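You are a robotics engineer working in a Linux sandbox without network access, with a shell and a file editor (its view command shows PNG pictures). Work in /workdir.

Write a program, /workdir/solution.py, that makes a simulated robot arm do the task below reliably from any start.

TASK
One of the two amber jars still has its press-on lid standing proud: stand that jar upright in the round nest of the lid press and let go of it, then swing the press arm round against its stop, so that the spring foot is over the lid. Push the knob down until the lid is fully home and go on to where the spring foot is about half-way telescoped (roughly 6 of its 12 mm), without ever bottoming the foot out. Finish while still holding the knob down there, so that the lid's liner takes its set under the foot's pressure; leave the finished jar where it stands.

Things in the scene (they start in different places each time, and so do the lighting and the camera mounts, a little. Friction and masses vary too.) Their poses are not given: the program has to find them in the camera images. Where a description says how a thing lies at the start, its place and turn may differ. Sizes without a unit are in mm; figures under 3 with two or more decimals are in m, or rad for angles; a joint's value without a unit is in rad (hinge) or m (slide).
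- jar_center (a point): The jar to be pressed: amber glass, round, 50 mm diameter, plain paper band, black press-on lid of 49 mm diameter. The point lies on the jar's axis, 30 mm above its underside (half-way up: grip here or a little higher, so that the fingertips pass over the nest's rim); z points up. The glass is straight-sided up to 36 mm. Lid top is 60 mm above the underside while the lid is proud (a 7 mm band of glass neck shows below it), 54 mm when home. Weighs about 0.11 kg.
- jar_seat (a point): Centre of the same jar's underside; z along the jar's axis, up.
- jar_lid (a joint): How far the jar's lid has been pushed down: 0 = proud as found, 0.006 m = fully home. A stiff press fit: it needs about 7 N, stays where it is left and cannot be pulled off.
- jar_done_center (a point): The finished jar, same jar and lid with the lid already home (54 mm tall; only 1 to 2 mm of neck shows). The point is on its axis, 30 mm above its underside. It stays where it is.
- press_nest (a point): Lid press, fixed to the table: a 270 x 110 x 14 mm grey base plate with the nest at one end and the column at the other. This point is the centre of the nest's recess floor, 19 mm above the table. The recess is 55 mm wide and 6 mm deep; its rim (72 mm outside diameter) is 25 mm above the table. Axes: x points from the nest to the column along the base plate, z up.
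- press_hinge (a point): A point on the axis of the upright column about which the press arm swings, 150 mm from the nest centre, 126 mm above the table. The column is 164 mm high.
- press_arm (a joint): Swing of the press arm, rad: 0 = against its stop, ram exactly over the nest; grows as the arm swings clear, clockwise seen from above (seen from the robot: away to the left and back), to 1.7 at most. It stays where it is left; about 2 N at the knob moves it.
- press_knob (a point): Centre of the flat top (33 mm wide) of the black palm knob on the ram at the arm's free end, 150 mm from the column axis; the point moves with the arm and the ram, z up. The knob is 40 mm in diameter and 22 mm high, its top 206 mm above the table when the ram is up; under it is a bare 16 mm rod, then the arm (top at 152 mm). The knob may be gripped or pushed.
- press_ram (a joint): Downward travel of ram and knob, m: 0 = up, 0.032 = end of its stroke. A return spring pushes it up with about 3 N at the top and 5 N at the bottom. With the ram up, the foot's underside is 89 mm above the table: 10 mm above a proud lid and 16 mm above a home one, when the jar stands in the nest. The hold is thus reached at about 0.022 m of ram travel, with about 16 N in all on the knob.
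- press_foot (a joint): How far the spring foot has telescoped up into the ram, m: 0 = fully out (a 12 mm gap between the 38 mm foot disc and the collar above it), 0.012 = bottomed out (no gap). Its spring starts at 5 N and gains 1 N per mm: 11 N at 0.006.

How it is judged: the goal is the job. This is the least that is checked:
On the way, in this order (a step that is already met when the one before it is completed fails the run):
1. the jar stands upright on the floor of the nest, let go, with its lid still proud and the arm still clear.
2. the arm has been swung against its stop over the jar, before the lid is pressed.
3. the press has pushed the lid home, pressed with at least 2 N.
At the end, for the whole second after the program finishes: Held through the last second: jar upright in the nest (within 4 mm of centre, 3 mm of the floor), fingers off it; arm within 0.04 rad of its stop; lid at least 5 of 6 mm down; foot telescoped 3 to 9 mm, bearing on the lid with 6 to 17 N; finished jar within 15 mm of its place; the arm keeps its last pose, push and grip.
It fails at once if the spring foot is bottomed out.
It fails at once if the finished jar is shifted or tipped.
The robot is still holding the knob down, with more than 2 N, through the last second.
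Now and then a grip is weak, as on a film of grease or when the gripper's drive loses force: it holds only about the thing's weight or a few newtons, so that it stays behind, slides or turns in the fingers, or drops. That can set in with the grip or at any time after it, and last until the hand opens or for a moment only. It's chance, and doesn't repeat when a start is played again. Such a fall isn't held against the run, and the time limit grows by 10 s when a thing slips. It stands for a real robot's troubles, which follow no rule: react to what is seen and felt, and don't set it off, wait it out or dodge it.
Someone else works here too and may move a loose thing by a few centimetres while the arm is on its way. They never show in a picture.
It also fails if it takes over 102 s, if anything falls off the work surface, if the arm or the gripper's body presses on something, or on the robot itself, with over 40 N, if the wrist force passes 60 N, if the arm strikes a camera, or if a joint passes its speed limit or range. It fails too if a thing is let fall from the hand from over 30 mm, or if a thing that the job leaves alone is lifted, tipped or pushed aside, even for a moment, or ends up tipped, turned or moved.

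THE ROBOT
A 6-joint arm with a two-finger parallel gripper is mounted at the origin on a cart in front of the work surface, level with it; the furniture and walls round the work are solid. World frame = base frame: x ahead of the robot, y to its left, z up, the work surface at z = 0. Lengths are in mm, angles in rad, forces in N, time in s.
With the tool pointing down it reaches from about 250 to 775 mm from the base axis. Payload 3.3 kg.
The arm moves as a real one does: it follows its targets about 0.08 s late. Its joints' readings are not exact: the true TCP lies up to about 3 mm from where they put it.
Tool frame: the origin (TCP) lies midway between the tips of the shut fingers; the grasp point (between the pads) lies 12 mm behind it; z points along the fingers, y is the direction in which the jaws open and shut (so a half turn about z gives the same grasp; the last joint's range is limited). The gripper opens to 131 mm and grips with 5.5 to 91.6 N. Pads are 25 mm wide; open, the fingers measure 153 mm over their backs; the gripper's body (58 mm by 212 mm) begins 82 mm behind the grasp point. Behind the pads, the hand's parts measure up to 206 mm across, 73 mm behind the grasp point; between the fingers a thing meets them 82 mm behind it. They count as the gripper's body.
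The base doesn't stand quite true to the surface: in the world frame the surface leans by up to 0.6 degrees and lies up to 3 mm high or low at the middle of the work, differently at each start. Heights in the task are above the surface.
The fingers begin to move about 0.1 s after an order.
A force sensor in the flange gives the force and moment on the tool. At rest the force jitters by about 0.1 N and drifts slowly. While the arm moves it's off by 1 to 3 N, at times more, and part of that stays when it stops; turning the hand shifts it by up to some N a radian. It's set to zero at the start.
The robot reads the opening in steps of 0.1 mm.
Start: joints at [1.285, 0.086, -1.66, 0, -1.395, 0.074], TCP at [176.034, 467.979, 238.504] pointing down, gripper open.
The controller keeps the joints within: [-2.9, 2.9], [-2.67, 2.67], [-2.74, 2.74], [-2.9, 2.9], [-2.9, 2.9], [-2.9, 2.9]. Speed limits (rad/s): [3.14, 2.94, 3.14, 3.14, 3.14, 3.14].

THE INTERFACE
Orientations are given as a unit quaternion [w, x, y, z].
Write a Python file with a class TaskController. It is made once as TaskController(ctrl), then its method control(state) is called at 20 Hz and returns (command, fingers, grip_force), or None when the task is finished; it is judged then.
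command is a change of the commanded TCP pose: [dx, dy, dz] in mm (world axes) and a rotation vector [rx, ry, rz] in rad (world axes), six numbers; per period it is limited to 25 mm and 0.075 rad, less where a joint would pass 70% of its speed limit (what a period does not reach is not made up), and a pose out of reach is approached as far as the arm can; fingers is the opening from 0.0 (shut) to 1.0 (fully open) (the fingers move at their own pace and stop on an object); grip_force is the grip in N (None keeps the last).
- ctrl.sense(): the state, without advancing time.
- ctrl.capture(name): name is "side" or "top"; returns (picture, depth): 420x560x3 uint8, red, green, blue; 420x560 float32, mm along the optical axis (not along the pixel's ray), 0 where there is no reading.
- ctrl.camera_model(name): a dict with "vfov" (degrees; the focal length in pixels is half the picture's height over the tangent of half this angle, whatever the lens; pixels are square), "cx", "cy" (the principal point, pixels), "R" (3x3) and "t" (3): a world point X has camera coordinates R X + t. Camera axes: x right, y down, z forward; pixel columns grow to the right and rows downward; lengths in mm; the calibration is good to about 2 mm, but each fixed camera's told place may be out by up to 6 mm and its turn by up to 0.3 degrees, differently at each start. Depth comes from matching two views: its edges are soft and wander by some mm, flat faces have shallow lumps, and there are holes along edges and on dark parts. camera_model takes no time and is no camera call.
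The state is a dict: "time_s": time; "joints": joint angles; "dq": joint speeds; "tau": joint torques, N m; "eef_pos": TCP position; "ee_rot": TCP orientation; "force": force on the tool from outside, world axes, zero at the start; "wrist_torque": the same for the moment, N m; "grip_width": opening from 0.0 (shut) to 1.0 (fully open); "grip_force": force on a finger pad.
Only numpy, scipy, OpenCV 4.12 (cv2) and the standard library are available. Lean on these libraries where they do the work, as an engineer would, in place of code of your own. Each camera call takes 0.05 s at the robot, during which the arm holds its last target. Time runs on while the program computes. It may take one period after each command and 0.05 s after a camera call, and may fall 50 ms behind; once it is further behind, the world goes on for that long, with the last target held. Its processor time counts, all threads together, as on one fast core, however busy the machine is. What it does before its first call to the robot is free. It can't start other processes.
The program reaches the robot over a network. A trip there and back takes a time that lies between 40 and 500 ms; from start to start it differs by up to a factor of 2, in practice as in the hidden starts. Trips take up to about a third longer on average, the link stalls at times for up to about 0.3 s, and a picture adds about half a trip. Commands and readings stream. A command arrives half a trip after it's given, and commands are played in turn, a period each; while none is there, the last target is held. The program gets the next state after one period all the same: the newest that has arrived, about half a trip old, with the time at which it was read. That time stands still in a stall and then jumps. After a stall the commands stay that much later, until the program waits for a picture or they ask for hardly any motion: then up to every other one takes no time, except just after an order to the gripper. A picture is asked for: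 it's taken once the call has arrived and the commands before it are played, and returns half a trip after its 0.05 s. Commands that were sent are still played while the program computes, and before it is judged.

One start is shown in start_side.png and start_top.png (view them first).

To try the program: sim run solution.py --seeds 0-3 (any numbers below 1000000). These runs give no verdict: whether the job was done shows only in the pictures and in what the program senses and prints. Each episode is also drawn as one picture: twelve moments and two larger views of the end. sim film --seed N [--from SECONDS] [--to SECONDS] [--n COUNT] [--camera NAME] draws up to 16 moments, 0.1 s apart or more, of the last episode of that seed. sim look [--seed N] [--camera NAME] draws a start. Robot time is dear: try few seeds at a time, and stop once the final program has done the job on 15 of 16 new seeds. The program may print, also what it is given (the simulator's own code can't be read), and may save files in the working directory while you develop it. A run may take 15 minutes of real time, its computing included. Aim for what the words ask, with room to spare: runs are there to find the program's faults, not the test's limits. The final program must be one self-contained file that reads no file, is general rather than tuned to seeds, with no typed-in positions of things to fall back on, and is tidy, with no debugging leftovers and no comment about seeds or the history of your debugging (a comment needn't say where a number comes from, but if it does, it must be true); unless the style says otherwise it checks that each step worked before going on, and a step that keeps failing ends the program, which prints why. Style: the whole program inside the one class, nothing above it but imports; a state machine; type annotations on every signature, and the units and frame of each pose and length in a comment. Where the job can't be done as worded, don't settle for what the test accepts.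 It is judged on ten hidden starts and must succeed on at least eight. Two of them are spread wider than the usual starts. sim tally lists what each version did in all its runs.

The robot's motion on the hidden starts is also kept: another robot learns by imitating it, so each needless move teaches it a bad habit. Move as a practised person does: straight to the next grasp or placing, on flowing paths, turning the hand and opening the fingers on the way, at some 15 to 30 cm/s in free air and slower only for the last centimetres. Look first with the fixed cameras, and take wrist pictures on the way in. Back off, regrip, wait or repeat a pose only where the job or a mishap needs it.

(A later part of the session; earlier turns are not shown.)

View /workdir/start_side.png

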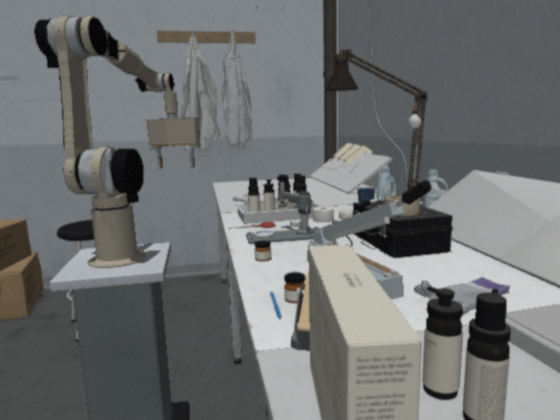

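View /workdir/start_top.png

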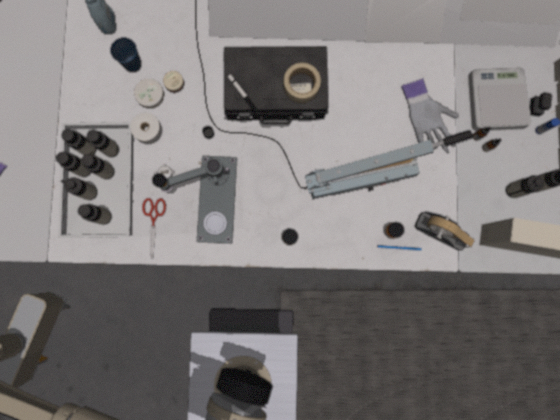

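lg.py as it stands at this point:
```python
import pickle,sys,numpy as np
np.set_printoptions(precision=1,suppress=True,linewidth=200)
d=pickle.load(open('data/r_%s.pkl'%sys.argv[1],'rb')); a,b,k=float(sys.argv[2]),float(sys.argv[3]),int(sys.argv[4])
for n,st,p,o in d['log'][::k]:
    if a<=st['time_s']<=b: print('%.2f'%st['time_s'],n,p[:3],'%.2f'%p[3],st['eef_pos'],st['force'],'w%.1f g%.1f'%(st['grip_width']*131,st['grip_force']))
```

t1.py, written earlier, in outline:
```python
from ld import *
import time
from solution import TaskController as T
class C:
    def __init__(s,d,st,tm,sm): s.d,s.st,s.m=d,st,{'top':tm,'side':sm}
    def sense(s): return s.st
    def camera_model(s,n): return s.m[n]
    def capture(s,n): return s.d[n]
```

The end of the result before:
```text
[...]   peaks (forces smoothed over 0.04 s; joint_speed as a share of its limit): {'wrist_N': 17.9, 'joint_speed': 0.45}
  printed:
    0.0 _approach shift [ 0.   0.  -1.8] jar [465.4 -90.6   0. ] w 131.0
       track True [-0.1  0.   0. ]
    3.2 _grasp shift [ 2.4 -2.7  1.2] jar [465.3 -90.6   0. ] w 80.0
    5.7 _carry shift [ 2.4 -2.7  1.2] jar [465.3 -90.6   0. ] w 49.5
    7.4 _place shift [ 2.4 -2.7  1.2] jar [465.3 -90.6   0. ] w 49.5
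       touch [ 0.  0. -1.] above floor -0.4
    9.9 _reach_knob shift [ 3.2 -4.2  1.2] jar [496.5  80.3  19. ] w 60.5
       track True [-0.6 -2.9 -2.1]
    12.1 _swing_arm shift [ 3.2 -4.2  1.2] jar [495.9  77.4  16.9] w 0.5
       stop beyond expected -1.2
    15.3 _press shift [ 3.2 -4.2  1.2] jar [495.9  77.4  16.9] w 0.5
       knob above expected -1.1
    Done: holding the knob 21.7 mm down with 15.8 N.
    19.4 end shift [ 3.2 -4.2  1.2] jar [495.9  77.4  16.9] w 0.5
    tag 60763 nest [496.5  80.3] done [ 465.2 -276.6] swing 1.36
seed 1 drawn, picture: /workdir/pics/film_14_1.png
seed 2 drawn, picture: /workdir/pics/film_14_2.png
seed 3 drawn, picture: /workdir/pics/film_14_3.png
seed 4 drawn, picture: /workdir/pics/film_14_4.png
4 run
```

```bash
cd /workdir; python3 lg.py 51938 4.0 7.2 2; echo; python3 lg.py 62559 5.6 14.6 2; echo; python3 lg.py 63545 6 11.2 3
```

```bash
cd /workdir; cat > t6.py <<'E'
from t1 import *
rows=[]
for f in sorted(glob.glob('data/r_*.pkl')):
    d=pickle.load(open(f,'rb')); sh=d['shots']; print(f)
    t=survey(C({'top':sh[0][1],'side':sh[1][1]},sh[0][2],d['cams']['top'],d['cams']['side'])); row=[]
    for k,c,z,r in((0,t.jar[:2],60,24.5),(2,t.jar[:2],60,24.5),(0,t.nest,25,36),(4,t.nest,79,24.5),(4,t.nest,25,36)):
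        g=np.dstack(np.mgrid[50:-50:-.3,50:-50:-.3]); o=np.dstack([t._sample(sh[k][1][0][...,i],c+g,z) for i in(2,1,0)])
        o=(255*(o/255)**.7).astype(np.uint8)
        for q in t._ring(24)*r/.3+166.7: cv2.circle(o,tuple(q.round().astype(int)),1,(0,0,255),-1)
        row.append(o)
    rows.append(np.hstack(row))
cv2.imwrite('pics/o.png',np.vstack(rows[:5]))
E
python3 t6.py | grep data
```

View /workdir/pics/o.png

```text
4.03 _approach [ 400.5 -201.2  102.4] 1.21 [ 396.9 -192.1  104.8] [ 0.7 -0.9 -0.7] w80.0 g0.0
4.13 _grasp [ 400.7 -202.   102.4] 1.21 [ 399.3 -198.3  103.4] [-0.3 -0.7  0.1] w80.0 g0.0
4.65 _grasp [ 401.8 -207.5  102.4] 1.20 [ 400.4 -200.8  102.9] [ 0.4 -0.1  0.2] w80.0 g0.0
4.73 _grasp [ 404.  -218.7  102.3] 1.18 [ 400.7 -201.   103.1] [0.5 0.3 0.7] w80.0 g0.0
4.73 _grasp [ 407.4 -235.5  102.2] 1.16 [ 400.7 -201.   103.1] [0.5 0.3 0.7] w80.0 g0.0
4.94 _grasp [ 411.8 -258.   102.1] 1.12 [ 402.5 -207.6  103. ] [ 0.3 -0.7  0.1] w80.0 g0.0
5.03 _grasp [ 417.  -283.8  102. ] 1.08 [ 402.3 -208.8  102.7] [-1.1  2.  -1. ] w80.0 g0.0
5.14 _grasp [ 422.2 -309.6  101.9] 1.04 [ 405.  -220.3  103.2] [-1.1  0.5 -0.1] w80.0 g0.0
5.24 _grasp [ 427.  -334.1  101.8] 1.00 [ 410.1 -239.   103.3] [ 0.2  1.2 -0.6] w80.0 g0.0
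5.32 _grasp [ 431.3 -355.3  101.7] 0.97 [ 413.6 -256.1  103.1] [ 0.3  1.2 -1.7] w80.0 g0.0
5.43 _grasp [ 434.8 -373.    99.5] 0.94 [ 419.3 -286.3  102.6] [-0.6  0.7  0.3] w80.0 g0.0
5.54 _grasp [ 437.3 -385.4   91.3] 0.92 [ 424.7 -314.6  102.3] [-1.8 -0.4  0.8] w80.0 g0.0
5.63 _grasp [ 438.6 -391.7   76.5] 0.91 [ 429.  -337.1  101.9] [-0.5 -0.1  0.1] w80.0 g0.0
5.75 _grasp [ 438.7 -392.6   58.3] 0.91 [ 433.8 -361.7  101.4] [ 0.4 -1.2  0.2] w80.0 g0.0
5.84 _grasp [ 438.7 -392.6   43.3] 0.91 [ 437.2 -377.6   99. ] [ 0.1 -1.2  1.8] w80.0 g0.0
5.94 _grasp [ 438.7 -392.6   31.6] 0.91 [ 438.1 -388.3   90.4] [-0.8 -1.6  1.1] w80.0 g0.0
6.04 _grasp [ 438.7 -392.6   23.3] 0.91 [ 440.  -394.3   75.4] [-0.7 -0.2  1.6] w80.0 g0.0
6.14 _grasp [ 438.7 -392.6   18.3] 0.91 [ 441.  -395.5   58.3] [-0.4 -0.7 -0.3] w80.0 g0.0
6.23 _grasp [ 438.7 -392.6   16.6] 0.91 [ 440.  -394.6   44. ] [-0.2 -0.7 -0.4] w80.0 g0.0
6.33 _grasp [ 438.7 -392.6   16.6] 0.91 [ 439.  -393.9   31.8] [ 0.  -0.1 -0.5] w80.0 g0.1
6.44 _grasp [ 438.7 -392.6   16.6] 0.91 [ 438.7 -393.6   23.2] [ 0.1 -0.3  0.8] w80.0 g0.2
6.55 _grasp [ 438.7 -392.6   16.6] 0.91 [ 438.4 -393.4   18.3] [ 0.5 -0.6 -0.3] w80.0 g0.1
6.64 _grasp [ 438.7 -392.6   16.6] 0.91 [ 438.3 -393.3   17.2] [-0.3 -0.4  0.1] w80.0 g0.1
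6.73 _grasp [ 438.7 -392.6   16.6] 0.91 [ 438.4 -393.4   17.2] [ 0.2 -0.7  0.3] w70.6 g0.1
6.84 _grasp [ 438.7 -392.6   16.6] 0.91 [ 438.3 -393.3   17.2] [-1.1  0.5  2. ] w49.3 g9.0
6.92 _carry [ 438.7 -392.6   19.5] 0.91 [ 438.5 -393.2   17.2] [-0.5 -0.7  2.9] w49.3 g9.0
7.03 _carry [ 438.7 -392.6   28.2] 0.91 [ 438.7 -392.9   17.2] [-0.6 -0.6  2.7] w49.3 g9.0
7.14 _carry [ 438.7 -392.6   42.6] 0.91 [ 438.9 -392.7   17.2] [-0.4 -1.   3.1] w49.3 g9.0

5.62 _grasp [ 480.1 -189.9   18.7] 0.66 [ 482.4 -191.2   41. ] [ 0.6 -0.5 -0.7] w80.0 g0.0
5.72 _grasp [ 480.1 -189.9   18. ] 0.66 [ 481.3 -190.9   29.5] [-0.1 -0.7  0.8] w80.0 g0.0
5.83 _grasp [ 480.1 -189.9   18. ] 0.66 [ 480.7 -190.7   22.6] [ 0.6 -0.5 -0.8] w80.0 g0.0
5.91 _grasp [ 480.1 -189.9   18. ] 0.66 [ 480.4 -190.6   19.6] [-0.5 -0.4 -0.9] w80.0 g0.0
6.03 _grasp [ 480.1 -189.9   18. ] 0.66 [ 480.3 -190.6   18.7] [ 0.2 -0.4 -0.2] w78.3 g0.0
6.12 _grasp [ 480.1 -189.9   18. ] 0.66 [ 480.3 -190.6   18.7] [ 0.2 -0.4 -0.3] w62.0 g0.0
6.23 _carry [ 480.1 -189.9   18.9] 0.66 [ 480.3 -190.6   18.7] [ 0.9 -0.7  1.7] w49.5 g9.0
6.33 _carry [ 480.1 -189.9   24.5] 0.66 [ 480.3 -190.6   18.7] [ 0.8 -0.7  1.7] w49.5 g9.0
6.42 _carry [ 480.1 -189.9   35.9] 0.66 [ 480.2 -190.4   18.6] [ 0.6 -0.6  0. ] w49.2 g5.5
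6.52 _carry [ 480.1 -189.8   51.1] 0.66 [ 480.1 -190.    18.4] [-0.2 -0.9  0.2] w49.3 g4.8
6.62 _carry [ 480.4 -185.4   62.5] 0.66 [ 478.9 -189.5   20.3] [ 1.4 -0.4 -1.1] w49.2 g4.8
6.72 _carry [ 481.1 -174.4   67.7] 0.67 [ 475.8 -188.4   29.7] [-0.6  0.2 -3.7] w49.2 g9.0
6.83 _carry [ 482.2 -156.8   68.1] 0.68 [ 478.4 -188.7   49.9] [-0.4 -0.9 -1.8] w49.2 g9.0
6.91 _carry [ 483.7 -133.4   68.1] 0.69 [ 480.7 -186.5   61.2] [ 1.  -2.1 -0.5] w49.2 g9.0
7.03 _carry [ 485.4 -107.1   68.1] 0.70 [ 484.1 -175.5   70.5] [ 1.5 -3.  -0.8] w49.2 g9.0
7.12 _carry [487.1 -80.8  68.1] 0.71 [ 485.5 -157.9   71.2] [ 1.5 -1.5 -3.1] w49.2 g9.0
7.22 _carry [488.8 -54.5  68.2] 0.73 [ 485.  -136.4   70.1] [ 0.2 -1.7 -2.9] w49.2 g9.0
7.32 _carry [490.5 -28.2  68.2] 0.74 [ 485.5 -109.8   69.9] [-0.4 -1.2 -1.5] w49.2 g9.0
7.43 _carry [492.1  -1.8  68.2] 0.75 [487.3 -78.8  70.2] [ 0.8 -0.6 -2.4] w49.2 g9.0
7.51 _carry [493.8  24.2  68.2] 0.76 [488.5 -59.7  70.3] [ 1.8  2.7 -2.3] w49.2 g9.0
7.63 _carry [495.3  47.5  68.3] 0.78 [490.2 -32.7  70.3] [ 0.6 -0.7 -1.9] w49.2 g9.0
7.73 _carry [496.6  67.5  68.3] 0.79 [491.3  -6.6  70.3] [ 0.7 -1.5 -1.2] w49.2 g9.0
7.83 _carry [497.6  84.2  68.3] 0.79 [491.6  19.6  70.5] [ 0.2 -1.9 -1.5] w49.2 g9.0
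7.92 _carry [498.5  97.5  68.3] 0.80 [493.2  40.   71. ] [-0.7 -0.1 -0.6] w49.2 g9.0
8.02 _carry [499.1 107.5  68.3] 0.80 [495.4  61.5  71.2] [-0.5 -0.7 -0.6] w49.2 g9.0
8.12 _carry [499.6 114.2  68.3] 0.81 [497.3  81.   71.1] [ 0.4 -0.7 -0.9] w49.2 g9.0
8.22 _carry [499.8 117.3  68.3] 0.81 [498.3  95.3  70.9] [-0.4  0.1 -1.5] w49.2 g9.0
8.32 _place [499.8 118.   68.3] 0.81 [499.1 105.9  70.2] [ 0.3 -0.4 -1.4] w49.2 g9.0
8.43 _place [499.9 117.9  67.5] 0.81 [499.5 113.7  69.3] [ 0.3 -0.6 -1.2] w49.2 g9.0
8.80 _place [500.4 117.8  62.5] 0.81 [499.8 118.1  68.8] [ 0.3 -0.3 -1.9] w49.2 g9.0
8.91 _place [501.2 117.7  54.3] 0.81 [499.8 118.1  68.8] [ 0.1 -0.4 -2. ] w49.2 g9.0
9.00 _place [501.3 117.7  48.7] 0.81 [499.6 118.1  68.2] [ 0.9 -0.8 -1.6] w49.2 g9.0
9.11 _place [501.3 117.7  46.1] 0.81 [500.7 118.4  64.2] [ 0.5 -0.4 -1.2] w49.2 g9.0
9.21 _place [501.3 117.7  46.1] 0.81 [503.3 119.2  56.7] [ 0.6 -0.1 -1. ] w49.2 g9.0
9.31 _place [501.3 117.7  45.6] 0.81 [501.9 118.8  49.2] [-0.4 -1.  -1.8] w49.2 g9.0
9.41 _place [501.3 117.7  44.7] 0.81 [500.9 118.5  46. ] [-0.1 -0.4 -2.4] w49.2 g9.0
9.51 _place [501.3 117.7  43.8] 0.81 [501.  118.5  45.8] [ 0.3 -0.5 -1.6] w49.2 g9.0
9.61 _place [501.3 117.7  42.9] 0.81 [501.4 118.7  45.8] [ 0.1 -0.6 -1.3] w49.2 g9.0
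9.71 _place [501.3 117.7  42. ] 0.81 [501.6 118.7  45.5] [-0.  -0.6 -1.4] w49.2 g9.0
9.80 _place [501.3 117.7  41.4] 0.81 [501.6 118.7  45. ] [ 0.1 -0.5 -1.3] w49.2 g9.0
9.90 _place [501.3 117.7  40.6] 0.81 [501.6 118.6  44.1] [ 0.2 -0.6 -1.1] w49.2 g9.0
10.00 _place [501.3 117.7  39.7] 0.81 [501.5 118.3  42.9] [ 0.1 -0.5 -1.6] w49.2 g9.0
10.11 _place [501.3 117.7  38.8] 0.81 [501.4 118.1  41.8] [ 0.2 -0.  -1.7] w49.2 g9.0
10.20 _place [501.3 117.7  38.3] 0.81 [501.5 118.   41.3] [-1.5 -0.5  9.7] w49.2 g9.0
10.29 _place [501.3 117.7  38.3] 0.81 [501.6 118.   41.2] [-2.7 -1.1 14.6] w49.2 g9.0
10.39 _place [501.3 117.7  38.3] 0.81 [501.9 118.   41. ] [-4.7  0.  19.5] w49.2 g9.0
10.51 _place [501.3 117.7  38.3] 0.81 [502.  118.   40.7] [-5.2  0.2 20.9] w49.2 g9.0
10.59 _place [501.3 117.7  38.9] 0.81 [502.  118.1  40.7] [-5.2  0.4 20.4] w49.2 g9.0
10.70 _place [501.3 117.7  41.6] 0.81 [502.  118.1  40.7] [-5.   0.2 20.6] w49.2 g9.0
10.81 _place [501.3 117.7  42.8] 0.81 [502.  118.   40.7] [-5.1  0.3 20.5] w49.2 g9.0
10.90 _place [501.3 117.7  42.8] 0.81 [502.  118.1  40.7] [-5.   0.1 20.2] w49.2 g9.0
11.01 _place [501.3 117.7  42.8] 0.81 [502.  118.   40.7] [-4.6  0.6 20.2] w49.2 g9.0
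11.07 _place [501.3 117.7  42.8] 0.81 [502.  118.   40.7] [-2.2  0.7 12.8] w49.2 g9.0
11.21 _place [501.3 117.7  42.8] 0.81 [502.  118.   40.8] [-0.9  1.  12.1] w49.2 g9.0
11.30 _place [501.3 117.7  42.8] 0.81 [502.  118.   40.8] [-1.1  0.9 12.1] w49.2 g9.0
11.38 _place [500.9 117.6  42.8] 0.81 [502.  118.   40.8] [-1.1  1.1 12.1] w49.2 g9.0
11.51 _place [500.5 117.5  42.8] 0.81 [502.  118.   40.8] [-1.2  1.  12.1] w49.2 g9.0
11.60 _place [500.5 117.5  42.8] 0.81 [502.  118.   40.8] [-1.1  0.7 12. ] w49.2 g9.0
11.69 _place [500.5 117.5  42.8] 0.81 [502.  118.   40.8] [-0.7  0.5  5.8] w49.2 g9.0
11.81 _place [500.4 117.5  42.8] 0.81 [502.  118.   40.8] [-0.1  0.1  3.2] w49.2 g9.0
11.90 _place [500.1 117.4  42.8] 0.81 [501.1 117.8  40.9] [ 0.3 -0.4 -1.7] w49.2 g9.0
12.00 _place [499.7 117.4  42.8] 0.81 [500.3 117.5  41.3] [ 0.4 -0.1 -1.9] w49.2 g9.0
12.10 _place [499.3 117.3  42.8] 0.81 [500.5 117.5  42.1] [-0.  -0.6 -1.6] w49.2 g9.0
12.21 _place [498.9 117.2  42.8] 0.81 [500.4 117.5  42.8] [ 0.1 -0.2 -1.5] w49.2 g9.0
12.30 _place [498.9 117.2  42.8] 0.81 [499.9 117.4  43. ] [ 0.1 -0.4 -1.7] w49.2 g9.0
12.41 _place [498.9 117.2  42.8] 0.81 [499.5 117.2  43.1] [ 0.5 -0.7 -1.7] w49.2 g9.0
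12.47 _place [498.9 117.2  42.8] 0.81 [499.3 117.2  43.2] [ 0.1 -0.6 -1.9] w49.2 g9.0
12.61 _place [498.9 117.2  42.8] 0.81 [499.  117.1  43.2] [ 0.2 -0.1 -2. ] w49.2 g9.0
12.71 _place [498.9 117.2  42.8] 0.81 [499.  117.1  43.2] [ 0.2 -0.3 -2.1] w49.2 g9.0
12.81 _place [498.9 117.2  42.8] 0.81 [499.  117.1  43.2] [ 0.3 -0.2 -1.8] w49.2 g9.0
12.91 _place [498.9 117.2  42.8] 0.81 [499.  117.1  43.2] [ 0.3 -0.1 -1.9] w49.2 g9.0
12.99 _place [498.9 117.2  42.8] 0.81 [499.  117.1  43.2] [ 0.2 -0.2 -2.1] w49.2 g9.0
13.11 _place [498.9 117.2  42.8] 0.81 [499.  117.1  43.2] [ 0.3 -0.5 -2. ] w49.2 g9.0
13.21 _place [498.9 117.2  42.8] 0.81 [499.  117.1  43.2] [ 0.2 -0.1 -1.7] w49.2 g9.0
13.28 _place [498.9 117.2  42.3] 0.81 [499.  117.1  43.2] [ 0.2 -0.5 -1.8] w49.2 g9.0
13.38 _place [498.9 117.2  41.4] 0.81 [499.  117.1  43.2] [ 0.3 -0.2 -1.8] w49.2 g9.0
13.49 _place [498.9 117.2  40.5] 0.81 [499.  117.1  43.2] [ 0.3 -0.2 -1.8] w49.2 g9.0
13.61 _place [498.9 117.2  39.6] 0.81 [499.  117.1  43.2] [ 0.2 -0.1 -2.1] w49.2 g9.0
13.69 _place [498.9 117.2  39.6] 0.81 [499.  117.1  43.2] [ 0.4 -0.3 -1.8] w49.2 g9.0
13.78 _place [498.9 117.2  39.4] 0.81 [498.6 117.   43. ] [-0.  -0.6 -1.5] w49.2 g9.0
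13.89 _place [498.9 117.2  38.7] 0.81 [498.8 117.   42.3] [ 0.1 -0.6 -1.8] w49.2 g9.0
13.98 _place [498.9 117.2  37.9] 0.81 [498.9 117.1  41.5] [-0.3 -0.2 -1.6] w49.2 g9.0
14.08 _place [498.9 117.2  37.4] 0.81 [499.  117.1  40.8] [-1.2 -0.3  7.8] w49.2 g9.0
14.21 _place [498.9 117.2  37.4] 0.81 [499.  117.1  40.7] [-3.8 -0.8 16.9] w49.2 g9.0
14.31 _place [498.9 117.2  37.4] 0.81 [499.3 117.2  40.5] [-3.7 -0.8 19.5] w49.2 g9.0
14.41 _place [498.9 117.2  37.4] 0.81 [499.5 117.2  39.8] [-0.8 -1.1 -2.4] w50.8 g0.0
14.51 _reach_knob [498.9 117.2  40.3] 0.81 [499.2 117.2  38.6] [-0.1  0.2 -0.4] w69.0 g0.0
14.60 _reach_knob [498.9 117.2  48.9] 0.81 [498.9 117.   38. ] [-0.5 -0.4 -0.4] w78.4 g0.0

6.15 _grasp [ 423.2 -397.3   19.9] 1.44 [ 423.  -397.7   20.7] [ 0.5  0.9 -0.3] w80.0 g0.0
6.30 _grasp [ 423.2 -397.3   19.9] 1.44 [ 423.1 -397.8   20.5] [0.5 0.7 0.1] w65.6 g0.0
6.45 _carry [ 423.2 -397.3   20.8] 1.44 [ 423.1 -397.8   20.5] [0.6 0.4 1.5] w49.5 g9.0
6.60 _carry [ 423.2 -397.3   31.7] 1.44 [ 423.  -397.7   20.5] [0.8 1.1 0.8] w49.2 g9.0
6.75 _carry [ 423.2 -397.1   53.6] 1.44 [ 422.2 -397.1   21.7] [ 1.4  0.2 -2. ] w49.2 g9.0
6.91 _carry [ 426.3 -388.    68.1] 1.43 [ 419.9 -394.8   39.9] [-0.8  0.8 -2.8] w49.2 g9.0
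7.06 _carry [ 434.4 -364.3   70. ] 1.40 [ 425.1 -393.9   65. ] [ 0.6 -1.  -0.1] w49.2 g9.0
7.20 _carry [ 446.4 -328.9   70.1] 1.36 [ 433.5 -379.6   74.3] [-0.2 -0.7 -0.7] w49.2 g9.0
7.35 _carry [ 459.3 -291.    70.1] 1.32 [ 441.1 -347.    73. ] [-1.9 -1.1 -0.9] w49.2 g9.0
7.50 _carry [ 472.3 -253.1   70.2] 1.27 [ 454.  -308.8   73. ] [ 0.4 -0.6  0.2] w49.2 g9.0
7.65 _carry [ 485.1 -215.2   70.2] 1.23 [ 467.1 -270.7   73.3] [-0.5 -1.1 -0.8] w49.2 g9.0
7.80 _carry [ 496.4 -176.8   70.3] 1.19 [ 480.1 -232.7   73.4] [-1.1 -0.5  0.9] w49.2 g9.0
7.94 _carry [ 504.3 -137.5   70.4] 1.14 [ 491.9 -196.7   73.4] [ 1.1 -0.5  0.7] w49.2 g9.0
8.11 _carry [508.4 -97.7  70.6] 1.10 [ 502.6 -153.5   73.4] [ 0.1  0.3 -0.7] w49.2 g9.0
8.25 _carry [508.3 -58.8  70.7] 1.06 [ 508.1 -116.    73.4] [-1.3  0.  -1.3] w49.2 g9.0
8.41 _carry [506.  -26.8  70.9] 1.02 [509.9 -74.   73.6] [ 1.3 -0.4 -0.3] w49.2 g9.0
8.56 _carry [504.2  -2.5  71. ] 1.00 [507.9 -38.4  73.8] [-0.8  0.9 -1.6] w49.2 g9.0
8.70 _carry [503.   14.1  71.1] 0.98 [505.9 -12.1  74.1] [-0.4  0.  -1.9] w49.2 g9.0
8.85 _carry [502.4  23.1  71.1] 0.97 [504.4   8.2  74.1] [-0.2 -0.5 -0.9] w49.2 g9.0
9.01 _place [502.2  24.8  71.1] 0.97 [503.6  21.2  73.6] [-0.7 -0.  -1.9] w49.2 g9.0
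9.34 _place [502.5  24.4  68.5] 0.97 [502.5  25.2  72.3] [-0.7 -0.5 -0.9] w49.2 g9.0
9.50 _place [503.7  22.9  57. ] 0.97 [503.1  25.3  71.9] [-0.6 -0.4 -0.8] w49.2 g9.0
9.64 _place [503.9  22.7  49.6] 0.97 [504.9  25.5  66.2] [-0.6 -0.3 -0.3] w49.2 g9.0
9.79 _place [503.9  22.7  48.6] 0.97 [503.6  24.3  52.6] [-0.7 -1.  -0.9] w49.2 g9.0
9.93 _place [503.9  22.7  47.2] 0.97 [503.1  23.5  48.1] [-0.5  0.1 -1.5] w49.2 g9.0
10.09 _place [503.9  22.7  45.9] 0.97 [503.8  23.2  48.1] [-0.3 -0.1 -1. ] w49.2 g9.0
10.24 _place [503.9  22.7  44.5] 0.97 [504.6  23.1  47.7] [-0.3 -0.3 -0.5] w49.2 g9.0
10.40 _place [503.9  22.7  43.2] 0.97 [504.2  23.   45.8] [-0.3 -0.1 -0.9] w49.2 g9.0
10.54 _place [503.9  22.7  41.8] 0.97 [504.   23.   44.3] [-0.6 -0.2 -1. ] w49.2 g9.0
10.69 _place [503.9  22.7  41.4] 0.97 [504.4  23.1  43.4] [-1.4  4.2  7.6] w49.2 g9.0
10.84 _place [503.9  22.7  41.4] 0.97 [504.9  23.2  42.9] [-1.9  6.5 11. ] w49.2 g9.0
11.00 _reach_knob [503.9  22.7  44.3] 0.97 [503.9  22.9  41.7] [-0.5 -0.4  0.1] w74.5 g0.0
11.14 _reach_knob [503.9  22.7  59.6] 0.97 [503.9  22.9  41.6] [-0.2  0.   0.1] w79.8 g0.0
```

```text
data/r_51938.pkl
data/r_57466.pkl
data/r_60763.pkl
data/r_62559.pkl
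data/r_63545.pkl
```

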